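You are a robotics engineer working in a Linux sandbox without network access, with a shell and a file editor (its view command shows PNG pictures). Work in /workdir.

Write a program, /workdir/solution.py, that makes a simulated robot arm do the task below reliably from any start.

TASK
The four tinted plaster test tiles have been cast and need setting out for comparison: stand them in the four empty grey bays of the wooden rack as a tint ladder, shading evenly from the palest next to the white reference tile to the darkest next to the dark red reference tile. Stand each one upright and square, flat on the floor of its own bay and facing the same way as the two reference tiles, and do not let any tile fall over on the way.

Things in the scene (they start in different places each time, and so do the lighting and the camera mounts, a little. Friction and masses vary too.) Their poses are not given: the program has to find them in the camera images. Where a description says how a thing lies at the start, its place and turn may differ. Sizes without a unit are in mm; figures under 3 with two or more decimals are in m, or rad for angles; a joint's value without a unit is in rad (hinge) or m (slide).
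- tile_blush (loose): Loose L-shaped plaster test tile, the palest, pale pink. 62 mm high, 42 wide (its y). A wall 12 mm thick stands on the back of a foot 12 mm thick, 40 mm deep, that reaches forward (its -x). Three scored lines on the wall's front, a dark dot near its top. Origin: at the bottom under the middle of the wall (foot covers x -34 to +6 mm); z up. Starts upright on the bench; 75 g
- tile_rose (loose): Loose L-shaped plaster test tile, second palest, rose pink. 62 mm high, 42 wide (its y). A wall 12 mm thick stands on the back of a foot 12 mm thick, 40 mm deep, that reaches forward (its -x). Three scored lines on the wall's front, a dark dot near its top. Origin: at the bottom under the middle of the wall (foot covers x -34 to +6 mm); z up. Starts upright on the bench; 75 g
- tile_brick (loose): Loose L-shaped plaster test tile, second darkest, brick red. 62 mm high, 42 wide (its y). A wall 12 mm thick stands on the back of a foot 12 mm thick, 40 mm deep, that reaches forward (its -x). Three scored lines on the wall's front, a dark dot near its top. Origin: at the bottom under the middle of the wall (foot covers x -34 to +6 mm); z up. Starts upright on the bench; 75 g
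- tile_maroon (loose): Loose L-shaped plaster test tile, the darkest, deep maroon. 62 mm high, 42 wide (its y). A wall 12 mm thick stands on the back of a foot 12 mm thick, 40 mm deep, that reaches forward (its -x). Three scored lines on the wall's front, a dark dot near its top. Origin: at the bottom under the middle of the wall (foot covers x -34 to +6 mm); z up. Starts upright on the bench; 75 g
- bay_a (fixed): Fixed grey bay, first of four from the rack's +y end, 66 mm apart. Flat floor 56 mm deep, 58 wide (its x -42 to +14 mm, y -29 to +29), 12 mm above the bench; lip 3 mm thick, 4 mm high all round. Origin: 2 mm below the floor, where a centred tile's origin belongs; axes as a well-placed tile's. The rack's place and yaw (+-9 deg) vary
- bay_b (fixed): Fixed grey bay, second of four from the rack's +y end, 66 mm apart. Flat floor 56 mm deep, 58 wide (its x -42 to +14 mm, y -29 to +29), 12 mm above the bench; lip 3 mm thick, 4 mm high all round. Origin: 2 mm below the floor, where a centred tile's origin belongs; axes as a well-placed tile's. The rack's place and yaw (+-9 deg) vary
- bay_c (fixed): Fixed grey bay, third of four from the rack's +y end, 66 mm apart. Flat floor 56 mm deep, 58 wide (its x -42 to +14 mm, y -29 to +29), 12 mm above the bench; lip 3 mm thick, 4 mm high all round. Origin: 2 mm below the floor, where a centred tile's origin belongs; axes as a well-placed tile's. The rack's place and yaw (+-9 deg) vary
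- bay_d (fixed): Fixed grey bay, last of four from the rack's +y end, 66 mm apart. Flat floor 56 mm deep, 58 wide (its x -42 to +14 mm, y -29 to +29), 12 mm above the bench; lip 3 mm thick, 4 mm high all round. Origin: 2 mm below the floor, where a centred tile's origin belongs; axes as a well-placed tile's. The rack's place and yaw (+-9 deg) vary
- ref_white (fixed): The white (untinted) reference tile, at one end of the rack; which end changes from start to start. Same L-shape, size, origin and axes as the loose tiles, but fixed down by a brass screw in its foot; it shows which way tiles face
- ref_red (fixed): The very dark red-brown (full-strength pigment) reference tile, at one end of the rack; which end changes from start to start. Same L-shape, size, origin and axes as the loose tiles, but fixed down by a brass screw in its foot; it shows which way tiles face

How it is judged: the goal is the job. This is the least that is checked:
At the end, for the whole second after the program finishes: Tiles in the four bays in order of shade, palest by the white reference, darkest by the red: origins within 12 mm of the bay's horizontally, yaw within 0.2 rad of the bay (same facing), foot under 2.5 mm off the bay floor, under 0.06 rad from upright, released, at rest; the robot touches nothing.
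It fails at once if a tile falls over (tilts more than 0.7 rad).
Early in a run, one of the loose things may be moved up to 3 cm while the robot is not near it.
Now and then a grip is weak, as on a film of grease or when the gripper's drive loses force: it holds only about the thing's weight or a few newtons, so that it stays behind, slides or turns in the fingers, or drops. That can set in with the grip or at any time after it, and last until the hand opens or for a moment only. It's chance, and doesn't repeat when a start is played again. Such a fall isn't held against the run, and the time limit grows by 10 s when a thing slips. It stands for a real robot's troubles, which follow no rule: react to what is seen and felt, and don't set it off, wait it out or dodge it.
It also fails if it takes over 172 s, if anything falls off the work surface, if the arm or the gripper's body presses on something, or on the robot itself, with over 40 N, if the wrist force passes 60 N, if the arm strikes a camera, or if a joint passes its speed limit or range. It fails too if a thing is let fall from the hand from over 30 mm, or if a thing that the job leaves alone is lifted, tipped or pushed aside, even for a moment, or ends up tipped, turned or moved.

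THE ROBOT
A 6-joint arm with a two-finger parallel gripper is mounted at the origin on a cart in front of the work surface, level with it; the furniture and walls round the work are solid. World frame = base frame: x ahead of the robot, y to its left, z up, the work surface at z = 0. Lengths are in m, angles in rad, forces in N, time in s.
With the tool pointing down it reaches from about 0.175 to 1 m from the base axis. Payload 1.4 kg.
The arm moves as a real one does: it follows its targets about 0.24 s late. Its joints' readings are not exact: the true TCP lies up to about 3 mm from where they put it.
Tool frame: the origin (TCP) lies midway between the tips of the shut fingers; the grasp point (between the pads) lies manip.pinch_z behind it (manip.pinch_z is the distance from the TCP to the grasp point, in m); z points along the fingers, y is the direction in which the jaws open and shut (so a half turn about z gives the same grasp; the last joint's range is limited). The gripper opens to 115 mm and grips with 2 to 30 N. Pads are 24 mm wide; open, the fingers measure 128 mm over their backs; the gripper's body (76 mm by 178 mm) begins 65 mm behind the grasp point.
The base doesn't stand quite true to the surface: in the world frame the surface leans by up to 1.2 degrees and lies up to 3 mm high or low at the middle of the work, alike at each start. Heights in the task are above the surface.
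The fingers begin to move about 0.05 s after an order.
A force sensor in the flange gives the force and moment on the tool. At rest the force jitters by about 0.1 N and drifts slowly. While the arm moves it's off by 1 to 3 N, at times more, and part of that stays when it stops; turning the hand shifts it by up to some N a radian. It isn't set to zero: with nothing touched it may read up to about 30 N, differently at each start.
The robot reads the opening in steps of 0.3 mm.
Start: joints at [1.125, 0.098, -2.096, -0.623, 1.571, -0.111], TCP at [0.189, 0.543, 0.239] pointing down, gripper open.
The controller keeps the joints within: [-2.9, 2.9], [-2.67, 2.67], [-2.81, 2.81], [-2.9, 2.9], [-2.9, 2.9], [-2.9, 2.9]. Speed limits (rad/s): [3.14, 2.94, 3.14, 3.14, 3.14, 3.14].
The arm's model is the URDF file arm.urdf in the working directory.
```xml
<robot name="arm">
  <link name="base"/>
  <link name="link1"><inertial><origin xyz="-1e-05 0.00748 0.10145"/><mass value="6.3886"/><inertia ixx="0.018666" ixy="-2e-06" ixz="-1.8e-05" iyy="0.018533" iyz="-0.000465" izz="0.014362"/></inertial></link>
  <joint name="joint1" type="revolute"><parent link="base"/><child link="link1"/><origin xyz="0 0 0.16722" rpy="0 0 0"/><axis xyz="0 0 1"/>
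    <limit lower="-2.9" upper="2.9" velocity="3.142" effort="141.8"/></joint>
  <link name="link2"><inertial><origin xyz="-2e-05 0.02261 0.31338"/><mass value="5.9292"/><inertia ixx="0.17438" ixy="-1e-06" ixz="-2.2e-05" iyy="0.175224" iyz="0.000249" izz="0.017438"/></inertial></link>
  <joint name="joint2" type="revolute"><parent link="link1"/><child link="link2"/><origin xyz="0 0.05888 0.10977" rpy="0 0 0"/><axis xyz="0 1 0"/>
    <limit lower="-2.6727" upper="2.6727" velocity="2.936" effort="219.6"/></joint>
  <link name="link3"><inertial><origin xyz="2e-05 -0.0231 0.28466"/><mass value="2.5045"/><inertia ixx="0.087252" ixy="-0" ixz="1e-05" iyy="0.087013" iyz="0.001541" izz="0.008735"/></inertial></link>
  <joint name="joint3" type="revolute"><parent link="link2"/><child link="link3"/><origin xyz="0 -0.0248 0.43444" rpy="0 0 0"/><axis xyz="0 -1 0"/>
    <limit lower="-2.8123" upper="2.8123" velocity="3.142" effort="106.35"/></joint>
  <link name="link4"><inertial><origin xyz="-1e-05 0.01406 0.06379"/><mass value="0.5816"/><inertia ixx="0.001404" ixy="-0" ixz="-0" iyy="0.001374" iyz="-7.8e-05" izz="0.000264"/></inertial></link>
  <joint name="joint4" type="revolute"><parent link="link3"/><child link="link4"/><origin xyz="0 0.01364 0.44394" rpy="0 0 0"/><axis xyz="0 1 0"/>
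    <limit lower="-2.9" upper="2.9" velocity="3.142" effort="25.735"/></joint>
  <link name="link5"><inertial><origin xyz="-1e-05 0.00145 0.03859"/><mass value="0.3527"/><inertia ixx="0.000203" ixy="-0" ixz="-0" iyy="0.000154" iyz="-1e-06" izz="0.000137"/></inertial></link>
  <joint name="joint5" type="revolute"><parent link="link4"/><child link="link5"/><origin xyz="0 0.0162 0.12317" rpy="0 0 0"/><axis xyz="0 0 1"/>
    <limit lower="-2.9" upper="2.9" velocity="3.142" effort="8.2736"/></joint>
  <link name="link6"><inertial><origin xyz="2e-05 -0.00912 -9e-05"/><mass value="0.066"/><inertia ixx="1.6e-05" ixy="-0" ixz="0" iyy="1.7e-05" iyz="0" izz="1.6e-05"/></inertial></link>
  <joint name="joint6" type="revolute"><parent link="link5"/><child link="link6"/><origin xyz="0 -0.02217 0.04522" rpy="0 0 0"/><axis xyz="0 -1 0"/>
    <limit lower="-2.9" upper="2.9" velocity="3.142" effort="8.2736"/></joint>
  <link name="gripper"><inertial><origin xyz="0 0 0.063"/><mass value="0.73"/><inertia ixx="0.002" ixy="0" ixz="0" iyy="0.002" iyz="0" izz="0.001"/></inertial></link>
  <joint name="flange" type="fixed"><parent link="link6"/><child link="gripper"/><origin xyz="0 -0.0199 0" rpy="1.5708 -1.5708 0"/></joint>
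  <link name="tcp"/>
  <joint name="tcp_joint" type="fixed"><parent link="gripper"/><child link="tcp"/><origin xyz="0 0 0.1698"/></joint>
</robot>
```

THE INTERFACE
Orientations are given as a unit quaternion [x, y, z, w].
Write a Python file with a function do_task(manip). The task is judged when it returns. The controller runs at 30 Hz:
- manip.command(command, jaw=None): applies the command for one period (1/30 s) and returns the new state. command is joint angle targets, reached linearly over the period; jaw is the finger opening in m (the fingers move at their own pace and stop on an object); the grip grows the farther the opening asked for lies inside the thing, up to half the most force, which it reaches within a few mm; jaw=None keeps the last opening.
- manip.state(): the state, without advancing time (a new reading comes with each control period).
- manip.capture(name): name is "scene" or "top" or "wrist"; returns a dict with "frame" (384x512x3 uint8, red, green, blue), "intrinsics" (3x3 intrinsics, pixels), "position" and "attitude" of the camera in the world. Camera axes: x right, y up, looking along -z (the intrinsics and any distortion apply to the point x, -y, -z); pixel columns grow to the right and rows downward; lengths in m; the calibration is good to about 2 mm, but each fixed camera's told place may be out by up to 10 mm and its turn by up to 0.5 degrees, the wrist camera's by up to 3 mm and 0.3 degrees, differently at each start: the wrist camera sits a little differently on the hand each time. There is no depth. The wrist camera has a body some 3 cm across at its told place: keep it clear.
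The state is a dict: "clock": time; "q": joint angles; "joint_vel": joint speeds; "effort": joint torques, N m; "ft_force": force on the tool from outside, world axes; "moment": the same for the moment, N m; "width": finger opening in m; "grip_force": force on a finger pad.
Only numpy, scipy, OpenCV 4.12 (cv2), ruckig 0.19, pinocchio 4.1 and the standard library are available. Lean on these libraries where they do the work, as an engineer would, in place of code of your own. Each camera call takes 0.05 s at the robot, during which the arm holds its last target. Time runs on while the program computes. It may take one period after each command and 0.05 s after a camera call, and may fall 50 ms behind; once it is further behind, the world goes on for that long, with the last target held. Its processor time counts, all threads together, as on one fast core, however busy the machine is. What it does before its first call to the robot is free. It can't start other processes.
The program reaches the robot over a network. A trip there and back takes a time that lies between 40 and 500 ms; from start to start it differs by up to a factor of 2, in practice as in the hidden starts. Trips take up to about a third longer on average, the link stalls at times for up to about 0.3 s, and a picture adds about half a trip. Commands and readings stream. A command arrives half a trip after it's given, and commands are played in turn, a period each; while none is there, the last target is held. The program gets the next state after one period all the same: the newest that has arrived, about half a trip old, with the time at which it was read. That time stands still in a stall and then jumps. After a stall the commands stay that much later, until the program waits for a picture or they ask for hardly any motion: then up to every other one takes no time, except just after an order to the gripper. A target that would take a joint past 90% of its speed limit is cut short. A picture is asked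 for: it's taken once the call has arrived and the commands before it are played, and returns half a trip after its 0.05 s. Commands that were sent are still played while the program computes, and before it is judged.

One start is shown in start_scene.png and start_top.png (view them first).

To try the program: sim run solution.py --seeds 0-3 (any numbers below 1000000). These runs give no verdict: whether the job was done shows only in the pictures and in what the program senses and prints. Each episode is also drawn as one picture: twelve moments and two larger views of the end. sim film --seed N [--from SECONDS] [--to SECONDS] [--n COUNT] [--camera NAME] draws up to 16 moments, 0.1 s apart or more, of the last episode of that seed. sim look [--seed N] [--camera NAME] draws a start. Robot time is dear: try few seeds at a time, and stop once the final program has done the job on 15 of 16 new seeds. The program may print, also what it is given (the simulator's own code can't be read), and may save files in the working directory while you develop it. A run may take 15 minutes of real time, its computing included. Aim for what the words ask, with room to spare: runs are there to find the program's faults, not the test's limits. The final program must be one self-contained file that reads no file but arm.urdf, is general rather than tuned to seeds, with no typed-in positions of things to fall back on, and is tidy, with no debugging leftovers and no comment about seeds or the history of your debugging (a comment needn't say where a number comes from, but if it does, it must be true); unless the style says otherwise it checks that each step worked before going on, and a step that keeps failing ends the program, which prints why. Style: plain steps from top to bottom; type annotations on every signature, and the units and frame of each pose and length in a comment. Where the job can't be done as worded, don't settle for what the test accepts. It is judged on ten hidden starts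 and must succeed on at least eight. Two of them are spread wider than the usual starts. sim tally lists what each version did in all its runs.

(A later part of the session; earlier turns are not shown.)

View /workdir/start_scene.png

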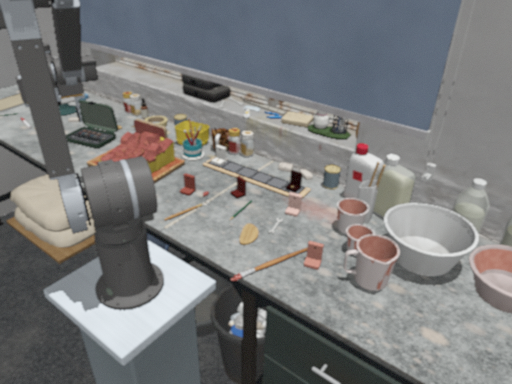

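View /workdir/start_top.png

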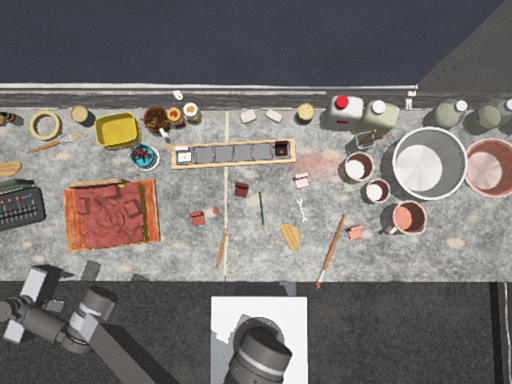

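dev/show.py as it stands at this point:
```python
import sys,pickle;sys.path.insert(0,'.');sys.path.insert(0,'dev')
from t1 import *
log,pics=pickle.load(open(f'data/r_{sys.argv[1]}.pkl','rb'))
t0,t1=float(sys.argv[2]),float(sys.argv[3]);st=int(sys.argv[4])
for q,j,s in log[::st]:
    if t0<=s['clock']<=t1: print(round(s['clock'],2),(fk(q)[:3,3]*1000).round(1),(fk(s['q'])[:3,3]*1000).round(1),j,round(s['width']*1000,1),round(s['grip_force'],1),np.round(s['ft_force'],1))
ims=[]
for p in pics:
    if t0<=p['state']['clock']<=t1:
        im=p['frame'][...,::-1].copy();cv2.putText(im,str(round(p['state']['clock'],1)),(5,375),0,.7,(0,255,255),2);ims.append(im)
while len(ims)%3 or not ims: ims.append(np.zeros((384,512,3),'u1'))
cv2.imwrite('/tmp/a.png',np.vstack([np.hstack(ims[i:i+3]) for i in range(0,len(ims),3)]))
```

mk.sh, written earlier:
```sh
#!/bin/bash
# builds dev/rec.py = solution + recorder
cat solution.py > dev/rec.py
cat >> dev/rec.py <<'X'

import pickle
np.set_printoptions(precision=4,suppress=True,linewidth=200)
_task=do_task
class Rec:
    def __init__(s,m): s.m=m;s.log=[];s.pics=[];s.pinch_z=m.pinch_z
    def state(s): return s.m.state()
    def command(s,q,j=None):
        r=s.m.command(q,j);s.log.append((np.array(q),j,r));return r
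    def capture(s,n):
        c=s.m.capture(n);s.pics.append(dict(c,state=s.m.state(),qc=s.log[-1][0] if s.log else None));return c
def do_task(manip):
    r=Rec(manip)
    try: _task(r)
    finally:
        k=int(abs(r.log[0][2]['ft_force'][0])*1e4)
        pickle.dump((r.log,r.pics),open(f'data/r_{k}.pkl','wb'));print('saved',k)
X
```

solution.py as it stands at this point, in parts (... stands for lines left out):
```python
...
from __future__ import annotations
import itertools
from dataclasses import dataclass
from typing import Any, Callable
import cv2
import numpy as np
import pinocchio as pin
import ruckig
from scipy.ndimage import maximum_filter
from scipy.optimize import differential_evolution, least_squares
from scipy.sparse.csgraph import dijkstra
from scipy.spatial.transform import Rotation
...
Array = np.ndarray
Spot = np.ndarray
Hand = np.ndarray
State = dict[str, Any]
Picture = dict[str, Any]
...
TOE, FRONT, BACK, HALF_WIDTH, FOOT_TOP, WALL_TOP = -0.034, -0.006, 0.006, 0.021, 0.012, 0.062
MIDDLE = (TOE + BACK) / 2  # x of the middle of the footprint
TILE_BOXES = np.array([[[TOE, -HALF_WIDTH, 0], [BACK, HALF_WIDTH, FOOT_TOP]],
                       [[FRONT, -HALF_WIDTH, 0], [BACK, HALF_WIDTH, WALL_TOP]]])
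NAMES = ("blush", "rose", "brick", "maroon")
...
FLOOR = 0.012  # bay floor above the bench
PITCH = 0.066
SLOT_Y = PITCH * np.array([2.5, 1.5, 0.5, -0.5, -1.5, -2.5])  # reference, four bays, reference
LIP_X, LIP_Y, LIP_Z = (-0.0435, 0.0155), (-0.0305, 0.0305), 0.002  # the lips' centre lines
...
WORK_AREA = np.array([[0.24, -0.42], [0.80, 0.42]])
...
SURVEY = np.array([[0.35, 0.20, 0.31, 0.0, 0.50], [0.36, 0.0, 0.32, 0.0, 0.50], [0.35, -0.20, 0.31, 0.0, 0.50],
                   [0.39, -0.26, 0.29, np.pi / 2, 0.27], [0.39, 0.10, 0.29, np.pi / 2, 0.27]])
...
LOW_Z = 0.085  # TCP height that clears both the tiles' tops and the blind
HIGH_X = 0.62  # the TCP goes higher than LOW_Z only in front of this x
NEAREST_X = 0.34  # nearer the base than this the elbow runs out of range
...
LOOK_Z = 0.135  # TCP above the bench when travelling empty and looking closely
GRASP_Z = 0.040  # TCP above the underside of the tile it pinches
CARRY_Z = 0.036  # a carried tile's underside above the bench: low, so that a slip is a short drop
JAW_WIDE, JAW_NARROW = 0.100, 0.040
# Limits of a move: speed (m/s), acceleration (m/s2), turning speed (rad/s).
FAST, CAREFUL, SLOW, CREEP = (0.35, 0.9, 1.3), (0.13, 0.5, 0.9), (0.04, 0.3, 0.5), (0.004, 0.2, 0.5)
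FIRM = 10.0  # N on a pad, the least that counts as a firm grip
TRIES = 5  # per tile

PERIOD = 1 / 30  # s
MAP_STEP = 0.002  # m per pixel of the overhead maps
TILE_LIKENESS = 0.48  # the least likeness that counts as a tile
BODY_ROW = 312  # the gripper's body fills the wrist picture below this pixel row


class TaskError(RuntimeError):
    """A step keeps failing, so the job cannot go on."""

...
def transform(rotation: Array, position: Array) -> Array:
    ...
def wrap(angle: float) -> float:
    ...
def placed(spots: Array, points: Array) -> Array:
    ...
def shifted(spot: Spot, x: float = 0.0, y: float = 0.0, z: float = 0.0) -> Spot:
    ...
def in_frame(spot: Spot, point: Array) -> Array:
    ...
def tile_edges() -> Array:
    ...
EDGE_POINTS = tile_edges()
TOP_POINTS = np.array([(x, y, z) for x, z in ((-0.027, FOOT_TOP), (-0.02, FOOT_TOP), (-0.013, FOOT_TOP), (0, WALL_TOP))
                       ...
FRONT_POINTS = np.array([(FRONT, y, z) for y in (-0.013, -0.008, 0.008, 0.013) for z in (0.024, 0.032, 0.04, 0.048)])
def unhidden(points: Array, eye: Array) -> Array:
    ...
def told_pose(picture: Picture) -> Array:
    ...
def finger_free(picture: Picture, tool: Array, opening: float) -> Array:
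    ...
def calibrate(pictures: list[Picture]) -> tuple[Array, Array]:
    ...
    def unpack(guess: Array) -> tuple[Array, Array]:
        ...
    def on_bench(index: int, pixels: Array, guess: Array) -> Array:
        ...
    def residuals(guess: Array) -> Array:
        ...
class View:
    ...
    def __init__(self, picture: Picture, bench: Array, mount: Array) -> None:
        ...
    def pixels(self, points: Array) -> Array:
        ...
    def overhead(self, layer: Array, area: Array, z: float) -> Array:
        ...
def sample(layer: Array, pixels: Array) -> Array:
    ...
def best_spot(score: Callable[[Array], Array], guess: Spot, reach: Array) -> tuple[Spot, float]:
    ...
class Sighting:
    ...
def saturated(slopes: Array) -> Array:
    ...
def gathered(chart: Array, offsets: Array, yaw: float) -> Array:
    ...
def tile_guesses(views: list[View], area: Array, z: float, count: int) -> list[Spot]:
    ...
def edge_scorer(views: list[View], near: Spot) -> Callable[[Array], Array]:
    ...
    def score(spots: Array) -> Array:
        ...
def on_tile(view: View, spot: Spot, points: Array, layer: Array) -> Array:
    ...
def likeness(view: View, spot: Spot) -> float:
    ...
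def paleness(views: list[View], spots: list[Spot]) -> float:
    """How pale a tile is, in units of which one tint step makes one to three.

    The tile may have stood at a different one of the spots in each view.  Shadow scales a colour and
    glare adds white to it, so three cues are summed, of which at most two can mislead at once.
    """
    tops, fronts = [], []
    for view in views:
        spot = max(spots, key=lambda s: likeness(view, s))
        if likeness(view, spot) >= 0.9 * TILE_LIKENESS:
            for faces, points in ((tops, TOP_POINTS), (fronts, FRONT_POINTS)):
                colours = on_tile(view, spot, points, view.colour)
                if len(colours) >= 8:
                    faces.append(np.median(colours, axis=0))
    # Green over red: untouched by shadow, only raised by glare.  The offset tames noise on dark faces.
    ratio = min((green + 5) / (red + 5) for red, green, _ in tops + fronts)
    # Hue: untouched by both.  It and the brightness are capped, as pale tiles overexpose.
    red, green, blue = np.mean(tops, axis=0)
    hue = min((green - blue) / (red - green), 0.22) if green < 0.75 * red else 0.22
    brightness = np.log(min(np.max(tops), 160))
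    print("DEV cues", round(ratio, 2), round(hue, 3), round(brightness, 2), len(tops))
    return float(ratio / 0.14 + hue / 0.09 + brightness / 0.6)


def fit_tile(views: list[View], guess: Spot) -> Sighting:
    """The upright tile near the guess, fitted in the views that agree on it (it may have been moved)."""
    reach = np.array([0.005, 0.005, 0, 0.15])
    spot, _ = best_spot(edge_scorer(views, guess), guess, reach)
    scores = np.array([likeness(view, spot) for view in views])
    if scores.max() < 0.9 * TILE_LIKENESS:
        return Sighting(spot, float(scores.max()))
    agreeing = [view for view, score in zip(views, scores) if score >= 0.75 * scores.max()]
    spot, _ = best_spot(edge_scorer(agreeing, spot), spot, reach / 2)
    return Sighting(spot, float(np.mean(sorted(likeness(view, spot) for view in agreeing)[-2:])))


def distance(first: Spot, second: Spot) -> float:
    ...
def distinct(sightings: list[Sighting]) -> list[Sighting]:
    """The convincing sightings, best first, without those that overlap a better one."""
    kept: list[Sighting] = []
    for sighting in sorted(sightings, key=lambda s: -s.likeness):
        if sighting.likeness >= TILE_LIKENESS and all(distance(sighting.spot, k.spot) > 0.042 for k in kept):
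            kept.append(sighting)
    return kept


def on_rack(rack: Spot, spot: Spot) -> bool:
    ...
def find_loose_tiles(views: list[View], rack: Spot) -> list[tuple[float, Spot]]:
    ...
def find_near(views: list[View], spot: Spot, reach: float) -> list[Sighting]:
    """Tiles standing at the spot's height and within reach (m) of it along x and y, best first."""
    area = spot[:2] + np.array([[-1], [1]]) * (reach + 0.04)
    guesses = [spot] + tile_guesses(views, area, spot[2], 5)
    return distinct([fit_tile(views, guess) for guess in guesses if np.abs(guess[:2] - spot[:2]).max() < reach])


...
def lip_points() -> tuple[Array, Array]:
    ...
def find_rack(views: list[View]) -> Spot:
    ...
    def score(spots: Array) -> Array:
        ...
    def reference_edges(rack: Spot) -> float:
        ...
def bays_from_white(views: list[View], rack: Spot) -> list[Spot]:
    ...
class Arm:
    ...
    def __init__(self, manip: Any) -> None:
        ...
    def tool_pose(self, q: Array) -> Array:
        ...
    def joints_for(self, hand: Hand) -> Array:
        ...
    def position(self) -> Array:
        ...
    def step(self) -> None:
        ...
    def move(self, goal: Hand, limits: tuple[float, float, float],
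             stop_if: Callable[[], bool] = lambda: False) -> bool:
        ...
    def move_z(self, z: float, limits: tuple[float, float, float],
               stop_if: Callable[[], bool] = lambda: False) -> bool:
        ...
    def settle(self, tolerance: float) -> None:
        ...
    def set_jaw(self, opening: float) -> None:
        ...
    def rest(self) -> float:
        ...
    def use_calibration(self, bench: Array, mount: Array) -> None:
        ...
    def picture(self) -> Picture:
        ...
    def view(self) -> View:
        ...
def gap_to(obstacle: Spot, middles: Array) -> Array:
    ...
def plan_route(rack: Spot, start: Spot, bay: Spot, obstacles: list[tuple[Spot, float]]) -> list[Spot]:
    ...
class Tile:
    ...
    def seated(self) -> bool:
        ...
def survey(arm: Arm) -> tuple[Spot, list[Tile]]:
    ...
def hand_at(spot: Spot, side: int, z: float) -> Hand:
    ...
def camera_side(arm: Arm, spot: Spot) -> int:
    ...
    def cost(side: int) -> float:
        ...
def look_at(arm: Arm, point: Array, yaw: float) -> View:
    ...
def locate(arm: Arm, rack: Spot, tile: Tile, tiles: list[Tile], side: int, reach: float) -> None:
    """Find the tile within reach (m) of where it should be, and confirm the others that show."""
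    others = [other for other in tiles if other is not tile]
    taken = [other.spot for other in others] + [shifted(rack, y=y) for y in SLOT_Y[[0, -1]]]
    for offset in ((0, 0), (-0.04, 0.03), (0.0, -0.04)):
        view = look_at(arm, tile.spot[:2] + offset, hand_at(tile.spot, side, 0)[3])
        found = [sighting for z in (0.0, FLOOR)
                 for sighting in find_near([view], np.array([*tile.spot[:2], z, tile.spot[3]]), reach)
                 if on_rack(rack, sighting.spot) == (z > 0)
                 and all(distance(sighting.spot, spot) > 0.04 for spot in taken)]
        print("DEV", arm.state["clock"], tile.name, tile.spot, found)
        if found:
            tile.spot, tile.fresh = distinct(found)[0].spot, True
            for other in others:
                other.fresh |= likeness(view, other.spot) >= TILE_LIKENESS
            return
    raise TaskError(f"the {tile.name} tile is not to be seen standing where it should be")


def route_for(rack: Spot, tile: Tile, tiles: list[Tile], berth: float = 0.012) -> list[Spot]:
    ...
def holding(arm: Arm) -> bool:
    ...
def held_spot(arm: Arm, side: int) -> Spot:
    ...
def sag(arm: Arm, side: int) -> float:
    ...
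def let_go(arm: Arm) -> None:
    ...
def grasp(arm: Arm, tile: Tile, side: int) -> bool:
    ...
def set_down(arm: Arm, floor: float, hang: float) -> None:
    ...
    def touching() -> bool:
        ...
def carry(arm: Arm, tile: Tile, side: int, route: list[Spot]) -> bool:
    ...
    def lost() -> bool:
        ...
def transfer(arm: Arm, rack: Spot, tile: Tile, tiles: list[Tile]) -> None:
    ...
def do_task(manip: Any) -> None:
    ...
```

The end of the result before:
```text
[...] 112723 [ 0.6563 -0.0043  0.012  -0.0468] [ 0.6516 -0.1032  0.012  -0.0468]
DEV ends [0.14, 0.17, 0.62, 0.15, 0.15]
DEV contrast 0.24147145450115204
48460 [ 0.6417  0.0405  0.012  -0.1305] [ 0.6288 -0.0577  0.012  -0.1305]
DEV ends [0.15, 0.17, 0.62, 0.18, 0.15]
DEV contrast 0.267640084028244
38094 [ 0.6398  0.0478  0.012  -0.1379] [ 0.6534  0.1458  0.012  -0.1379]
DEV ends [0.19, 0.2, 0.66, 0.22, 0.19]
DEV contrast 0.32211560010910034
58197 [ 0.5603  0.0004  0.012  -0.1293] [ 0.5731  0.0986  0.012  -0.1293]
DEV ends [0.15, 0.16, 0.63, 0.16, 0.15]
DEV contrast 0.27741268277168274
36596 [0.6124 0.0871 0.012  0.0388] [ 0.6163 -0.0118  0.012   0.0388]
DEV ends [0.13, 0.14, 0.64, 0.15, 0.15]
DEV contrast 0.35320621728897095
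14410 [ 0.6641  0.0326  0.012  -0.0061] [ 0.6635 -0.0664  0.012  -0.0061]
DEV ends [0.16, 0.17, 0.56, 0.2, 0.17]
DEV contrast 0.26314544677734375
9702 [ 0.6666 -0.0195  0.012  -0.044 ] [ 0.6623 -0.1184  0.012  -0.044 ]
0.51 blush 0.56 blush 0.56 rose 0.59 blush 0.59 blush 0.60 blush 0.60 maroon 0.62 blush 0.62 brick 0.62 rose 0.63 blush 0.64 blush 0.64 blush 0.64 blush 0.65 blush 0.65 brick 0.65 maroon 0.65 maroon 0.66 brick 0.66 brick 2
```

```bash
cd /workdir; python3 - <<'E'
s=open('solution.py').read()
s=s.replace("TILE_LIKENESS = 0.48","TILE_LIKENESS = 0.43").replace(">= 0.9 * TILE_LIKENESS",">= TILE_LIKENESS").replace("< 0.9 * TILE_LIKENESS","< TILE_LIKENESS")
s=s.replace('''    return distinct([fit_tile(views, guess) for guess in guesses if np.abs(guess[:2] - spot[:2]).max() < reach])''','''    return distinct([fit_tile(views, guess) for guess in guesses
                     if np.abs(guess[:2] - spot[:2]).max() < reach and abs(wrap(guess[3] - spot[3])) < 1.2])''').replace("tile_guesses(views, area, spot[2], 5)","tile_guesses(views, area, spot[2], 8)")
s=s.replace('''"""Tiles standing at the spot's height and within reach (m) of it along x and y, best first."""''','''"""Tiles at the spot's height, within reach (m) of it and facing roughly its way, best first."""''')
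open('solution.py','w').write(s)
E
cat > dev/inj.txt <<'X'

_carry=carry;INJ=dict(n=0,bay=None,d=None,on=False)
DIST=[[0.10,0.062,0.03,0.008],[0.05,0.075,0.04,0.02]]
def carry(arm,tile,side,route):
    if 'set' not in INJ: INJ['set']=DIST[int(abs(tile.bay[0])*1e5)%2]
    INJ['d']=INJ['set'].pop(0) if INJ['set'] and tile.tries==1 else None
    INJ['bay']=tile.bay;INJ['on']=False
    old=arm.step
    def step():
        if INJ['d'] and np.linalg.norm(arm.hand[:2]-tile.bay[:2])<INJ['d']+0.012 and not INJ['on']:
            INJ['on']=True;INJ['k']=0;print('INJECT',INJ['d'],arm.state['clock'])
        if INJ['on']:
            INJ['k']+=1
            arm.state=arm.manip.command(arm.q,0.01203 if INJ['k']<12 else 0.0)
        else: old()
    arm.step=step
    try: return _carry(arm,tile,side,route)
    finally: arm.step=old
X
dev/mk.sh; cat dev/rec.py dev/inj.txt > dev/inj.py; sim run dev/inj.py --seeds 20,23 | sed 's/array//g; s/Sighting//g; s/\(\.[0-9]\{4\}\)[0-9]*/\1/g; s/spot=//g; s/  */ /g' | grep -v "cues\|route"
```

```text
seed 20: ran (32.45 s, 2.41 s of it while the program computed)
 peaks (forces smoothed over 0.04 s; joint_speed as a share of its limit): {'wrist_N': 1.35, 'joint_speed': 0.5}
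 printed:
 DEV ends [0.13, 0.55, 0.13, 0.11, 0.13]
 DEV contrast 0.2205
 DEV 12.275 [ 0.6378 0.0728 0.012 -0.002 ] [(16.6699, ([0.4069, 0.1846, 0. , 0.2721])), (15.5497, ([ 0.4096, -0.1228, 0. , 0.3238])), (13.8421, ([0.517 , 0.2276, 0. , 0.0862])), (11.9154, ([ 0.3306, -0.3472, 0. , -0.3494]))]
 DEV 17.3083 brick [0.517 0.2276 0. 0.0862] [(([0.5157, 0.2275, 0. , 0.0624]), likeness=0.7324)]
 DEV sag 22.2833 [-0.0005 0. 0.0015] 0.6354 14.9846
 INJECT 0.1 23.35
 the brick tile slipped
 DEV 27.7667 brick [ 0.5593 0.0817 0.036 -0.002 ] []
 DEV 29.1917 brick [ 0.5593 0.0817 0.036 -0.002 ] []
 DEV 30.8917 brick [ 0.5593 0.0817 0.036 -0.002 ] []
 stopped: the brick tile is not to be seen standing where it should be
 saved 96907
seed 23: ran (92.17 s, 4.47 s of it while the program computed)
 peaks (forces smoothed over 0.04 s; joint_speed as a share of its limit): {'wrist_N': 11.01, 'joint_speed': 0.43}
 printed:
 DEV ends [0.24, 0.61, 0.2, 0.18, 0.21]
 DEV contrast 0.2426
 DEV 11.9417 [ 0.6315 0.0706 0.012 -0.1231] [(16.5202, ([ 0.529 , 0.0765, 0. , -0.1695])), (15.4818, ([ 0.5077, 0.185 , 0. , -0.3015])), (13.6858, ([ 0.5851, -0.2091, 0. , 0.286 ])), (11.2331, ([ 0.4759, -0.0002, 0. , 0.349 ]))]
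 DEV 15.6583 brick [ 0.5851 -0.2091 0. 0.286 ] [(([ 0.5846, -0.208 , 0. , 0.3016]), likeness=0.6871)]
 no clear way for the brick tile; looking at the others
 DEV 17.8583 blush [ 0.529 0.0765 0. -0.1695] [(([ 0.5282, 0.077 , 0. , -0.1584]), likeness=0.7251)]
 DEV 20.2667 brick [ 0.5846 -0.208 0. 0.3016] [(([ 0.5846, -0.2079, 0. , 0.3054]), likeness=0.6861)]
 DEV sag 25.025 [ 0.002 -0. 0.003] 0.2966 0.0
 the brick tile slipped
 DEV 27.5083 brick [ 0.585 -0.2078 0.036 0.3054] [(([ 0.5801, -0.2069, 0. , 0.1789]), likeness=0.6853)]
 DEV result brick [-0.017 -0.2487 -0.012 ] 0.3020 False
 DEV 28.8417 brick [ 0.5801 -0.2069 0. 0.1789] [(([ 0.5801, -0.2067, 0. , 0.1834]), likeness=0.7009)]
 no clear way for the brick tile; looking at the others
 DEV 31.0417 blush [ 0.5282 0.077 0. -0.1584] [(([ 0.5282, 0.0768, 0. , -0.1609]), likeness=0.7257)]
 DEV 33.225 brick [ 0.5801 -0.2067 0. 0.1834] [(([ 0.5801, -0.2068, 0. , 0.1787]), likeness=0.7009)]
 DEV sag 37.8583 [-0.0005 -0. -0.003 ] 0.6754 14.9866
 DEV sag 42.3333 [-0.001 0. 0.0005] 0.6943 14.9865
 DEV set down 44.2833 0.0410 0.0389 7.7135
 DEV 48.0583 brick [ 0.6272 0.0376 0.036 -0.1231] [(([ 0.6287, 0.0377, 0.012 , -0.1193]), likeness=0.7659)]
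 DEV result brick [ 0.0012 -0. 0. ] 0.0038 True
 DEV 49.7917 blush [ 0.5282 0.0768 0. -0.1609] [(([ 0.5281, 0.0767, 0. , -0.1598]), likeness=0.7248)]
 DEV sag 54.7167 [-0.001 0. -0.0005] 0.7222 14.9863
 INJECT 0.05 56.0333
 the blush tile slipped
 DEV 60.0333 blush [ 0.6075 0.1738 0.036 -0.1231] [(([ 0.567 , 0.1783, 0. , -0.1501]), likeness=0.7099)]
 DEV result blush [-0.0772 -0. -0.012 ] -0.0269 False
 DEV 63.8833 blush [ 0.567 0.1783 0. -0.1501] [(([ 0.5675, 0.1778, 0. , -0.1409]), likeness=0.7131)]
 DEV sag 68.5583 [0. 0. 0.] 0.6911 14.9803
 DEV sag 70.2 [-0.0005 -0. 0.0005] 0.7154 14.9813
 DEV set down 72.4167 0.0402 0.0377 4.8933
 DEV 76.1667 blush [ 0.6433 0.169 0.036 -0.1231] [(([ 0.6456, 0.1689, 0.012 , -0.1373]), likeness=0.6552)]
 DEV result blush [0.0019 0.0002 0. ] -0.0141 True
 DEV 78.075 rose [ 0.5077 0.185 0. -0.3015] [(([ 0.5065, 0.1847, 0. , -0.2967]), likeness=0.7679)]
 DEV sag 82.75 [0. 0. 0.] 0.7591 14.9902
 INJECT 0.075 83.35
 the rose tile slipped
 DEV 87.4417 rose [ 0.5672 0.1152 0.036 -0.1231] []
 DEV 88.7333 rose [ 0.5672 0.1152 0.036 -0.1231] []
 DEV 90.6083 rose [ 0.5672 0.1152 0.036 -0.1231] []
 stopped: the rose tile is not to be seen standing where it should be
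 saved 117213
seed 20 drawn, picture: /workdir/pics/film_27_20.png
seed 23 drawn, picture: /workdir/pics/film_27_23.png
2 run
```

```bash
cd /workdir; python3 dev/show.py 96907 22 32 3 | head -n 40; cp /tmp/a.png /tmp/b.png; python3 dev/show.py 117213 82 92 300 >/dev/null; python3 -c "
import cv2,numpy as np
cv2.imwrite('/tmp/a.png',np.vstack([cv2.imread('/tmp/b.png'),cv2.imread('/tmp/a.png')]))"
```

View /tmp/a.png

```text
22.38 [516.  225.9  81.4] [515.7 226.5  81.1] 0.0 12.1 15.0 [ 13.4 -10.1   1. ]
22.45 [517.3 221.5  81.3] [515.7 226.5  81.2] 0.0 12.1 15.0 [ 13.4 -10.5   0.7]
22.58 [520.1 212.2  81.2] [515.7 226.5  81.3] 0.0 12.1 15.0 [ 13.2 -10.2   1. ]
22.68 [523.9 199.6  81. ] [515.9 226.3  81.3] 0.0 12.1 15.0 [13.6 -9.9  0.8]
22.76 [527.7 186.6  80.8] [516.3 225.   81.3] 0.0 12.1 15.0 [ 13.5 -10.4   1.1]
22.88 [531.6 173.6  80.7] [518.  218.8  81.1] 0.0 12.1 15.0 [14.4 -9.9  1.3]
22.98 [535.5 160.6  80.5] [520.7 209.7  81. ] 0.0 12.1 15.0 [12.7 -9.2  1. ]
23.07 [539.4 147.6  80.3] [523.9 199.4  80.9] 0.0 12.1 15.0 [ 14.4 -10.1   1. ]
23.18 [543.3 134.6  80.2] [527.7 187.1  80.8] 0.0 12.1 15.0 [ 14.5 -10.6   0.1]
23.28 [547.2 121.6  80. ] [531.9 173.4  80.7] 0.0 12.1 15.0 [ 13.2 -10.4   0.8]
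23.38 [551.1 108.6  79.8] [535.3 162.1  80.6] 0.01203 12.1 15.0 [ 12.3 -10.6   0.5]
23.46 [554.9  95.6  79.7] [538.3 151.7  80.6] 0.01203 12.1 15.0 [ 13.1 -10.    1.2]
23.58 [558.8  82.6  79.5] [542.8 135.8  80.7] 0.01203 12.1 15.0 [ 13.  -10.6   1.3]
23.58 [562.7  69.6  79.3] [542.8 135.8  80.7] 0.01203 12.1 15.0 [ 13.  -10.6   1.3]
23.58 [566.6  56.7  79.2] [542.8 135.8  80.7] 0.0 12.1 15.0 [ 13.  -10.6   1.3]
23.88 [569.7  46.1  79. ] [553.8 101.1  80.1] 0.0 12.1 0.0 [ 13.6 -11.5   1.4]
23.94 [571.5  40.3  78.9] [555.   96.8  79.9] 0.0 12.1 0.0 [ 13.1 -10.8   1.7]
24.06 [571.9  38.9  78.9] [556.3  91.   79.6] 0.0 12.1 0.0 [13.6 -9.8  1.1]
24.18 [572.1  38.9  78.9] [559.5  80.8  79.5] 0.0 9.5 0.0 [ 14.5 -10.5   1.9]
24.28 [574.6  38.9  78.9] [563.5  68.3  79.5] 0.0 1.1 0.0 [ 14.3 -10.1   2.1]
24.34 [578.4  38.9  78.9] [565.5  61.4  79.3] 0.0 0.6 0.0 [ 13.7 -10.6   1.3]
24.48 [579.9  38.9  78.9] [569.4  48.   79. ] 0.0 0.6 0.0 [13.5 -9.8  1.4]
24.57 [579.9  38.9  78.9] [570.7  43.2  78.9] 0.04 0.6 0.0 [ 13.  -10.4   1.8]
24.68 [579.9  38.9  78.9] [571.4  40.9  78.9] 0.04 0.6 0.0 [ 13.  -10.    1.5]
24.74 [579.9  38.9  78.9] [572.   40.2  78.9] 0.04 0.6 0.0 [ 13.  -10.5   1.9]
24.88 [579.9  38.9  78.9] [575.2  39.6  79.1] 0.04 0.6 0.0 [ 13.  -10.2   1.9]
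24.96 [579.9  38.9  78.9] [577.6  39.4  79.1] 0.04 1.7 0.0 [ 12.5 -10.7   1.8]
25.08 [579.9  38.9  78.9] [579.2  39.2  78.9] 0.04 17.8 0.0 [ 13.  -10.5   1.5]
25.18 [579.9  38.9  78.9] [579.3  39.1  78.7] 0.04 32.1 0.0 [ 12.9 -10.5   1.4]
25.28 [579.9  38.9  78.9] [579.5  39.   78.8] 0.04 39.3 0.0 [ 13.1 -10.4   1.5]
25.34 [579.9  38.9  79.6] [579.7  39.   78.9] 0.04 39.9 0.0 [ 13.4 -10.2   1.3]
25.47 [579.9  38.9  83.1] [579.8  39.   79. ] 0.04 39.9 0.0 [ 13.1 -10.5   1.3]
25.56 [579.9  38.8  86.9] [579.9  38.9  79. ] 0.04 39.9 0.0 [ 13.2 -10.3   1.4]
25.68 [579.9  38.8  87.9] [579.8  38.9  78.9] 0.04 39.9 0.0 [ 13.  -10.6   1.1]
25.78 [579.9  38.8  87.9] [579.6  38.9  78.7] 0.04 39.9 0.0 [ 13.4 -10.5   1.5]
25.88 [579.9  38.8  87.9] [579.2  38.9  79.4] 0.04 39.9 0.0 [ 13.6 -10.4   1.2]
25.98 [579.9  38.8  87.9] [579.4  38.9  82.8] 0.04 39.9 0.0 [ 13.3 -10.4   1.5]
26.07 [579.9  38.8  87.9] [580.   38.8  85.8] 0.04 39.9 0.0 [ 13.4 -11.2   1.6]
26.17 [579.6  39.2  88.2] [580.3  38.8  87.6] 0.1 39.9 0.0 [ 12.9 -10.9   1.7]
26.28 [575.   44.2  92.1] [580.1  38.8  87.8] 0.1 39.9 0.0 [ 13.1 -10.6   1.8]
```

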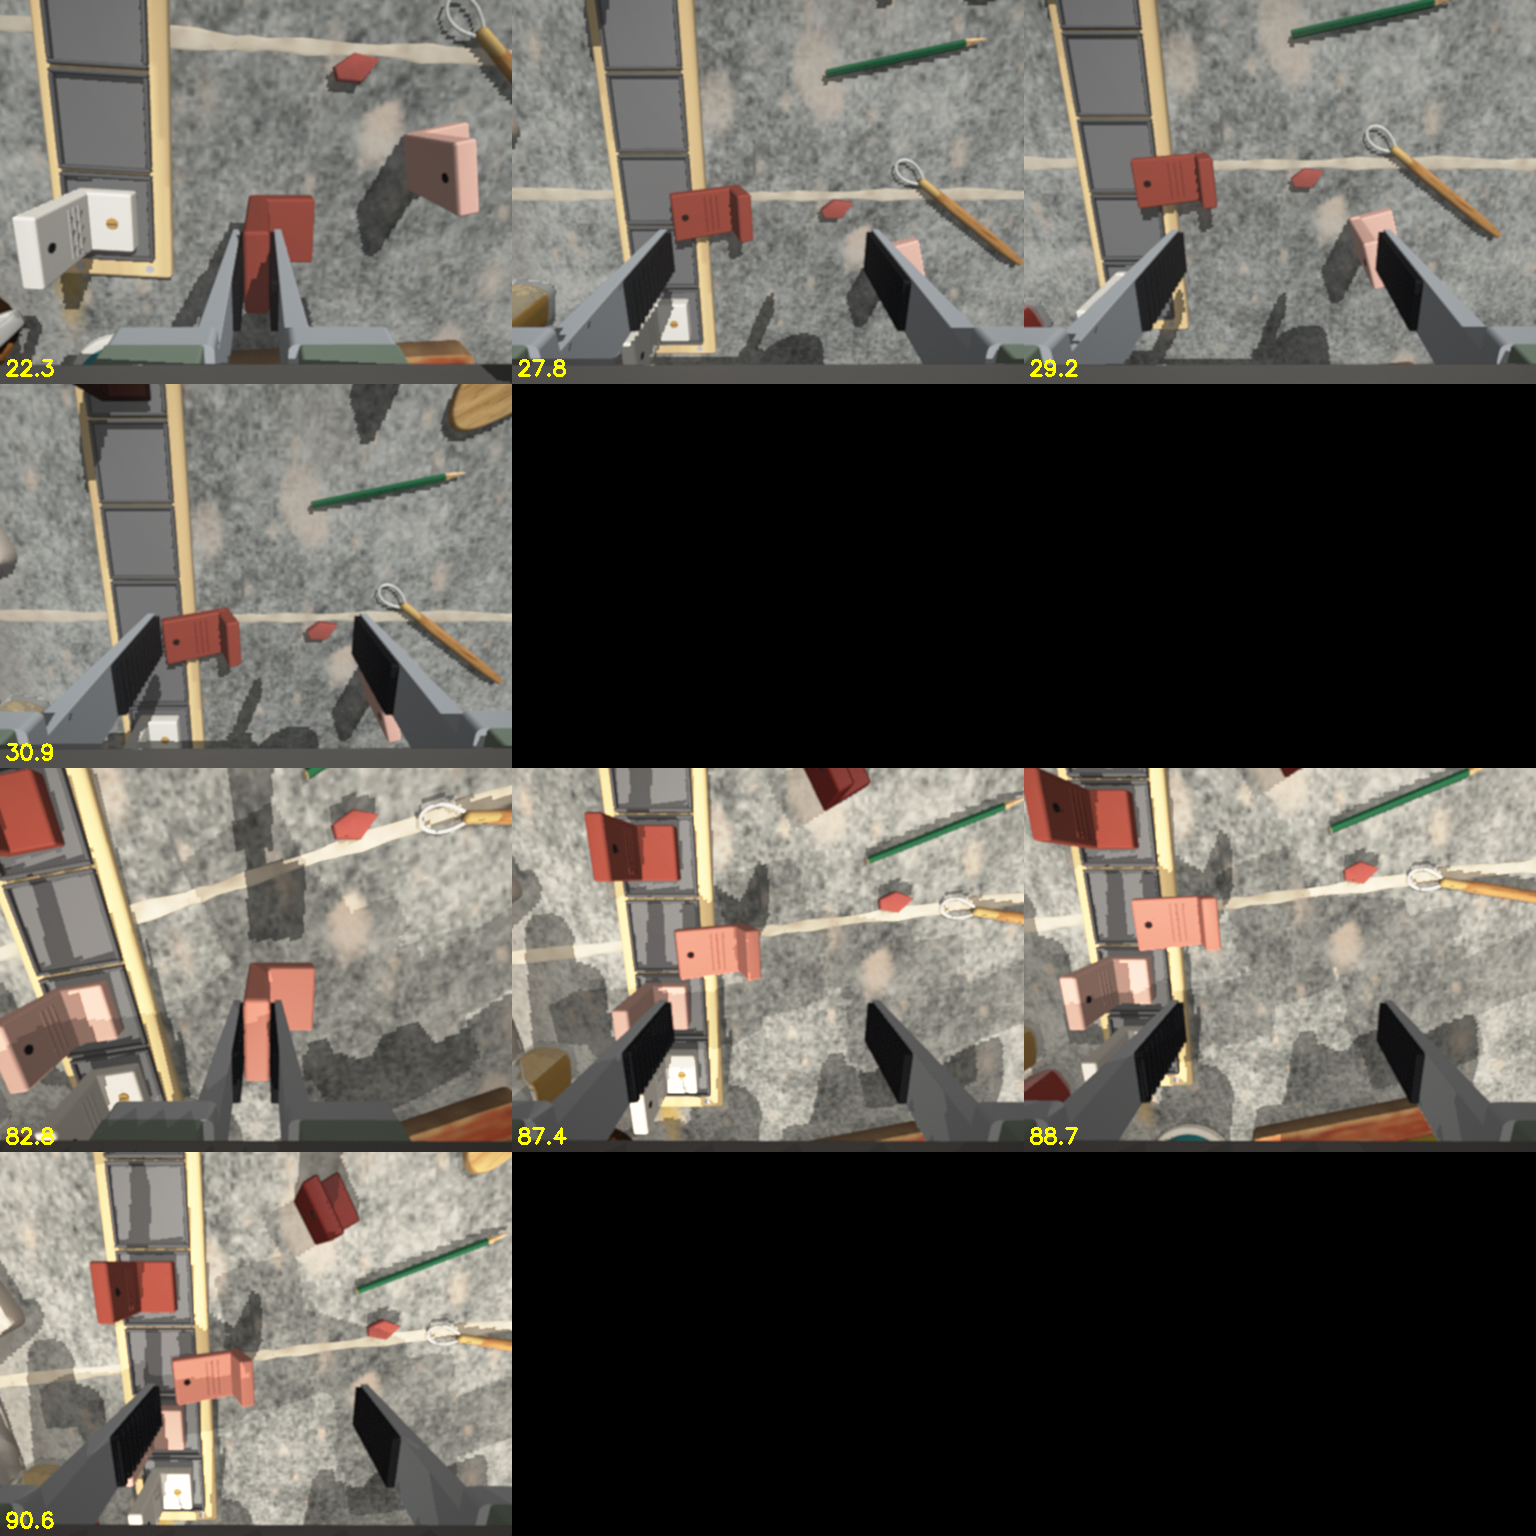

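```bash
cd /workdir; python3 dev/show.py 36596 57.6 59.2 2; echo; python3 dev/show.py 117213 23.2 24.8 2; cat solution.py > dev/p3.py; cat >> dev/p3.py <<'E'

GRASP_Z=0.048
_print=print
def print(*a):
    if not str(a[0]).startswith('DEV'): _print(*a)
def do_task(manip):
    arm=Arm(manip);rack,tiles=survey(arm);k=0
    tiles.sort(key=lambda t:-min(distance(t.spot,o.spot) for o in tiles if o is not t))
    for tile in tiles:
        side=camera_side(arm,tile.spot);locate(arm,rack,tile,tiles,side,.05)
        while arm.state['clock']<160:
            h=[.017,.017,.017,.017,.021,.021,.021,.021,.025,.025,.025,.025,.029,.029,.029,.029,.029][k];d=np.array([(1,0),(0,1),(1,0),(0,-1)][k%4]);k+=1
            grasp(arm,tile,side);arm.move_z(h+GRASP_Z,CAREFUL)
            c=arm.hand.copy();c[:2]-=d*.035;arm.move(c,CAREFUL);arm.rest();g=c.copy();g[:2]+=d*.065
            n=[0]
            def inj():
                n[0]+=1
                if n[0]==11: arm.jaw=.0122
                return False
            arm.move(g,CAREFUL,inj);arm.rest();let_go(arm)
            try:
                old=tile.spot.copy();locate(arm,rack,tile,tiles,side,.07);print(h,d,'upright',np.round(tile.spot-old,3))
            except TaskError: print(h,d,'TOPPLED');break
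E
sim run dev/p3.py --seeds 15
```

```text
57.64 [449.   62.1  41.2] [449.1  62.1  41.6] 0.0 39.9 0.0 [ -3.3  -9.9 -16.2]
57.71 [449.   62.1  41.2] [449.1  62.1  41.5] 0.0 34.7 0.0 [ -3.3  -9.7 -16. ]
57.78 [449.   62.1  41.2] [449.   62.1  41.4] 0.0 24.1 0.0 [ -3.4  -9.8 -16. ]
57.83 [449.   62.1  41.2] [449.   62.1  41.3] 0.0 17.5 0.0 [ -3.5  -9.6 -16.3]
57.88 [449.   62.1  41.2] [449.1  62.1  41.3] 0.0 12.1 15.0 [ -2.9  -9.4 -16.2]
57.98 [449.   62.1  41.4] [449.1  62.1  41.3] 0.0 12.1 15.0 [ -3.4  -9.4 -15.3]
58.04 [449.   62.1  42.7] [449.1  62.1  41.3] 0.0 12.1 11.3 [ -3.1  -9.2 -15.8]
58.09 [449.   62.   46.2] [449.1  62.1  41.3] 0.0 12.1 2.5 [ -3.3  -9.7 -16. ]
58.17 [449.   61.9  51.8] [449.   62.1  41.2] 0.0 12.1 1.8 [ -3.   -9.4 -16.2]
58.24 [449.   61.8  58.7] [449.   62.1  41.2] 0.0 12.1 1.8 [ -3.2  -9.7 -16.3]
58.32 [449.   61.7  65.6] [449.   62.1  41.2] 0.0 12.1 1.8 [ -2.9  -9.5 -15.9]
58.34 [449.   61.6  71.4] [449.   62.1  41.2] 0.0 12.1 1.8 [ -3.4  -9.6 -16.3]
58.43 [449.   61.6  75.2] [448.5  62.1  41.8] 0.0 12.1 1.8 [ -3.2  -9.8 -16.7]
58.51 [449.   61.6  76.9] [448.5  62.1  44.7] 0.0 12.1 1.8 [ -4.   -9.  -16.4]
58.56 [449.   61.6  77.1] [448.7  62.1  48. ] 0.0 12.1 1.8 [ -4.1  -9.9 -17.1]
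58.62 [449.   61.6  77.1] [448.9  62.1  53.1] 0.0 12.1 1.8 [ -4.6 -10.1 -17.2]
58.7 [449.   61.6  77.1] [449.5  62.1  61.4] 0.0 12.1 1.8 [ -4.4  -9.2 -16.2]
58.74 [449.   61.6  77.1] [449.8  62.1  65.4] 0.0 11.8 1.8 [ -4.   -9.3 -17. ]
58.84 [449.   61.6  77.1] [450.4  62.1  72.9] 0.0 1.7 0.0 [ -4.   -9.5 -15.8]
58.88 [449.   61.6  77.1] [450.3  62.1  74.7] 0.0 0.9 0.0 [ -3.3  -9.6 -15.7]
58.98 [449.   61.6  77.1] [449.8  62.   76.4] 0.0 0.6 0.0 [ -3.8  -9.6 -16.2]
59.05 [449.   61.6  77.1] [449.3  61.9  76.3] 0.0 0.6 0.0 [ -3.9  -9.4 -15.7]

23.27 [ 584.6 -208.4   40.7] [ 584.  -208.1   41.3] 0.0 39.9 0.0 [-13.4   9.2  -0.8]
23.34 [ 584.6 -208.4   40.7] [ 584.2 -208.2   41. ] 0.0 39.9 0.0 [-13.4   9.8  -1.1]
23.41 [ 584.6 -208.4   40.7] [ 584.4 -208.3   41.1] 0.0 39.9 0.0 [-13.4  10.1  -1. ]
23.48 [ 584.6 -208.4   40.7] [ 584.6 -208.4   41.2] 0.0 37.3 0.0 [-13.6  10.2  -1.2]
23.54 [ 584.6 -208.4   40.7] [ 584.7 -208.4   41.2] 0.0 29.0 0.0 [-13.4  10.2  -1.2]
23.6 [ 584.6 -208.4   40.7] [ 584.7 -208.4   41.1] 0.0 20.1 0.0 [-13.5  10.2  -1. ]
23.65 [ 584.6 -208.4   40.7] [ 584.7 -208.4   41. ] 0.0 12.3 0.0 [-13.5  10.4  -1.2]
23.74 [ 584.6 -208.4   40.8] [ 584.8 -208.4   41. ] 0.0 12.1 15.0 [-13.7  10.3  -0.5]
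23.78 [ 584.6 -208.4   41.4] [ 584.8 -208.5   41. ] 0.0 12.1 15.0 [-13.9  10.2  -0. ]
23.86 [ 584.7 -208.5   43.8] [ 584.8 -208.5   41. ] 0.0 12.1 15.0 [-13.9  10.2   0.1]
23.93 [ 584.7 -208.5   48.4] [ 584.8 -208.5   41. ] 0.0 12.1 15.0 [-13.9  10.3   0.4]
24.0 [ 584.7 -208.6   54.7] [ 584.8 -208.5   41. ] 0.0 12.1 15.0 [-13.8  10.4   0.3]
24.07 [ 584.7 -208.7   61.8] [ 584.9 -208.5   41. ] 0.0 12.1 15.0 [-13.8  10.    0.2]
24.12 [ 584.7 -208.8   68.3] [ 584.7 -208.4   41. ] 0.0 12.1 15.0 [-13.4   9.7  -1.5]
24.2 [ 584.7 -208.8   73.2] [ 584.1 -208.1   42.2] 0.0 12.1 15.0 [-12.8  10.6  -2.2]
24.27 [ 584.7 -208.9   75.9] [ 584.3 -208.2   46.5] 0.0 12.1 15.0 [-13.1  10.3  -2.8]
24.32 [ 584.7 -208.9   76.7] [ 584.5 -208.3   50.7] 0.0 12.1 15.0 [-13.2   9.6  -2. ]
24.42 [ 584.7 -208.9   76.7] [ 585.  -208.6   59.9] 0.0 12.1 15.0 [-13.7  10.3  -2.2]
24.48 [ 584.7 -208.9   76.7] [ 585.4 -208.8   65.6] 0.0 12.1 9.0 [-13.1   9.6  -2.1]
24.54 [ 584.7 -208.9   76.7] [ 585.7 -208.9   70.8] 0.0 12.1 5.6 [-12.8   9.8  -0.8]
24.57 [ 584.7 -208.9   76.7] [ 585.7 -208.9   72.7] 0.0 12.1 5.5 [-13.1   9.7  -1.7]
24.67 [ 584.7 -208.9   76.7] [ 585.5 -208.8   75.5] 0.0 12.1 5.4 [-13.2   9.7  -1.7]
24.71 [ 584.7 -208.9   76.7] [ 585.3 -208.7   75.8] 0.0 11.8 5.4 [-13.2   9.8  -1.4]
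seed 15: stopped at 12.82 s: the program stopped with an error, or used up its computing time (12.82 s, 0.78 s of it while the program computed)
  peaks (forces smoothed over 0.04 s; joint_speed as a share of its limit): {'wrist_N': 0.76, 'joint_speed': 0.42}
  printed:
    Traceback (most recent call last):
      File "/workdir/dev/p3.py", line 842, in do_task
        tiles.sort(key=lambda t:-min(distance(t.spot,o.spot) for o in tiles if o is not t))
        ~~~~~~~~~~^^^^^^^^^^^^^^^^^^^^^^^^^^^^^^^^^^^^^^^^^^^^^^^^^^^^^^^^^^^^^^^^^^^^^^^^^
      File "/workdir/dev/p3.py", line 842, in <lambda>
        tiles.sort(key=lambda t:-min(distance(t.spot,o.spot) for o in tiles if o is not t))
                                 ~~~^^^^^^^^^^^^^^^^^^^^^^^^^^^^^^^^^^^^^^^^^^^^^^^^^^^^^^
    ValueError: min() iterable argument is empty
seed 15 drawn, picture: /workdir/pics/film_28_15.png
1 run
```

```bash
cd /workdir; wc -l solution.py; sed -i 's/    tiles.sort(key=lambda t:\(.*\))$/    tiles=sorted(tiles,key=lambda t:\1)/' dev/p3.py; sim run dev/p3.py --seeds 15
```

```text
834 solution.py
seed 15: ran (137.57 s, 6.23 s of it while the program computed)
  peaks (forces smoothed over 0.04 s; joint_speed as a share of its limit): {'wrist_N': 40.55, 'joint_speed': 0.49}
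  printed:
    0.017 [1 0] upright [ 0.068  0.007  0.    -0.019]
    0.017 [0 1] TOPPLED
    0.017 [1 0] upright [-0.003 -0.006  0.     0.02 ]
    0.017 [ 0 -1] TOPPLED
    0.021 [1 0] upright [ 0.069 -0.01   0.     0.004]
    0.021 [0 1] upright [0.002 0.001 0.    0.031]
    0.021 [1 0] upright [ 0.002 -0.     0.     0.033]
    0.021 [ 0 -1] TOPPLED
    0.025 [1 0] upright [ 0.001 -0.     0.     0.005]
    0.025 [0 1] TOPPLED
seed 15 drawn, picture: /workdir/pics/film_29_15.png
1 run
```

```bash
cd /workdir; sim film --seed 15 --from 30 --to 45 --n 16 --camera wrist
```

View /workdir/pics/film_29_15.png

```text
picture: /workdir/pics/part_2_15.png
```

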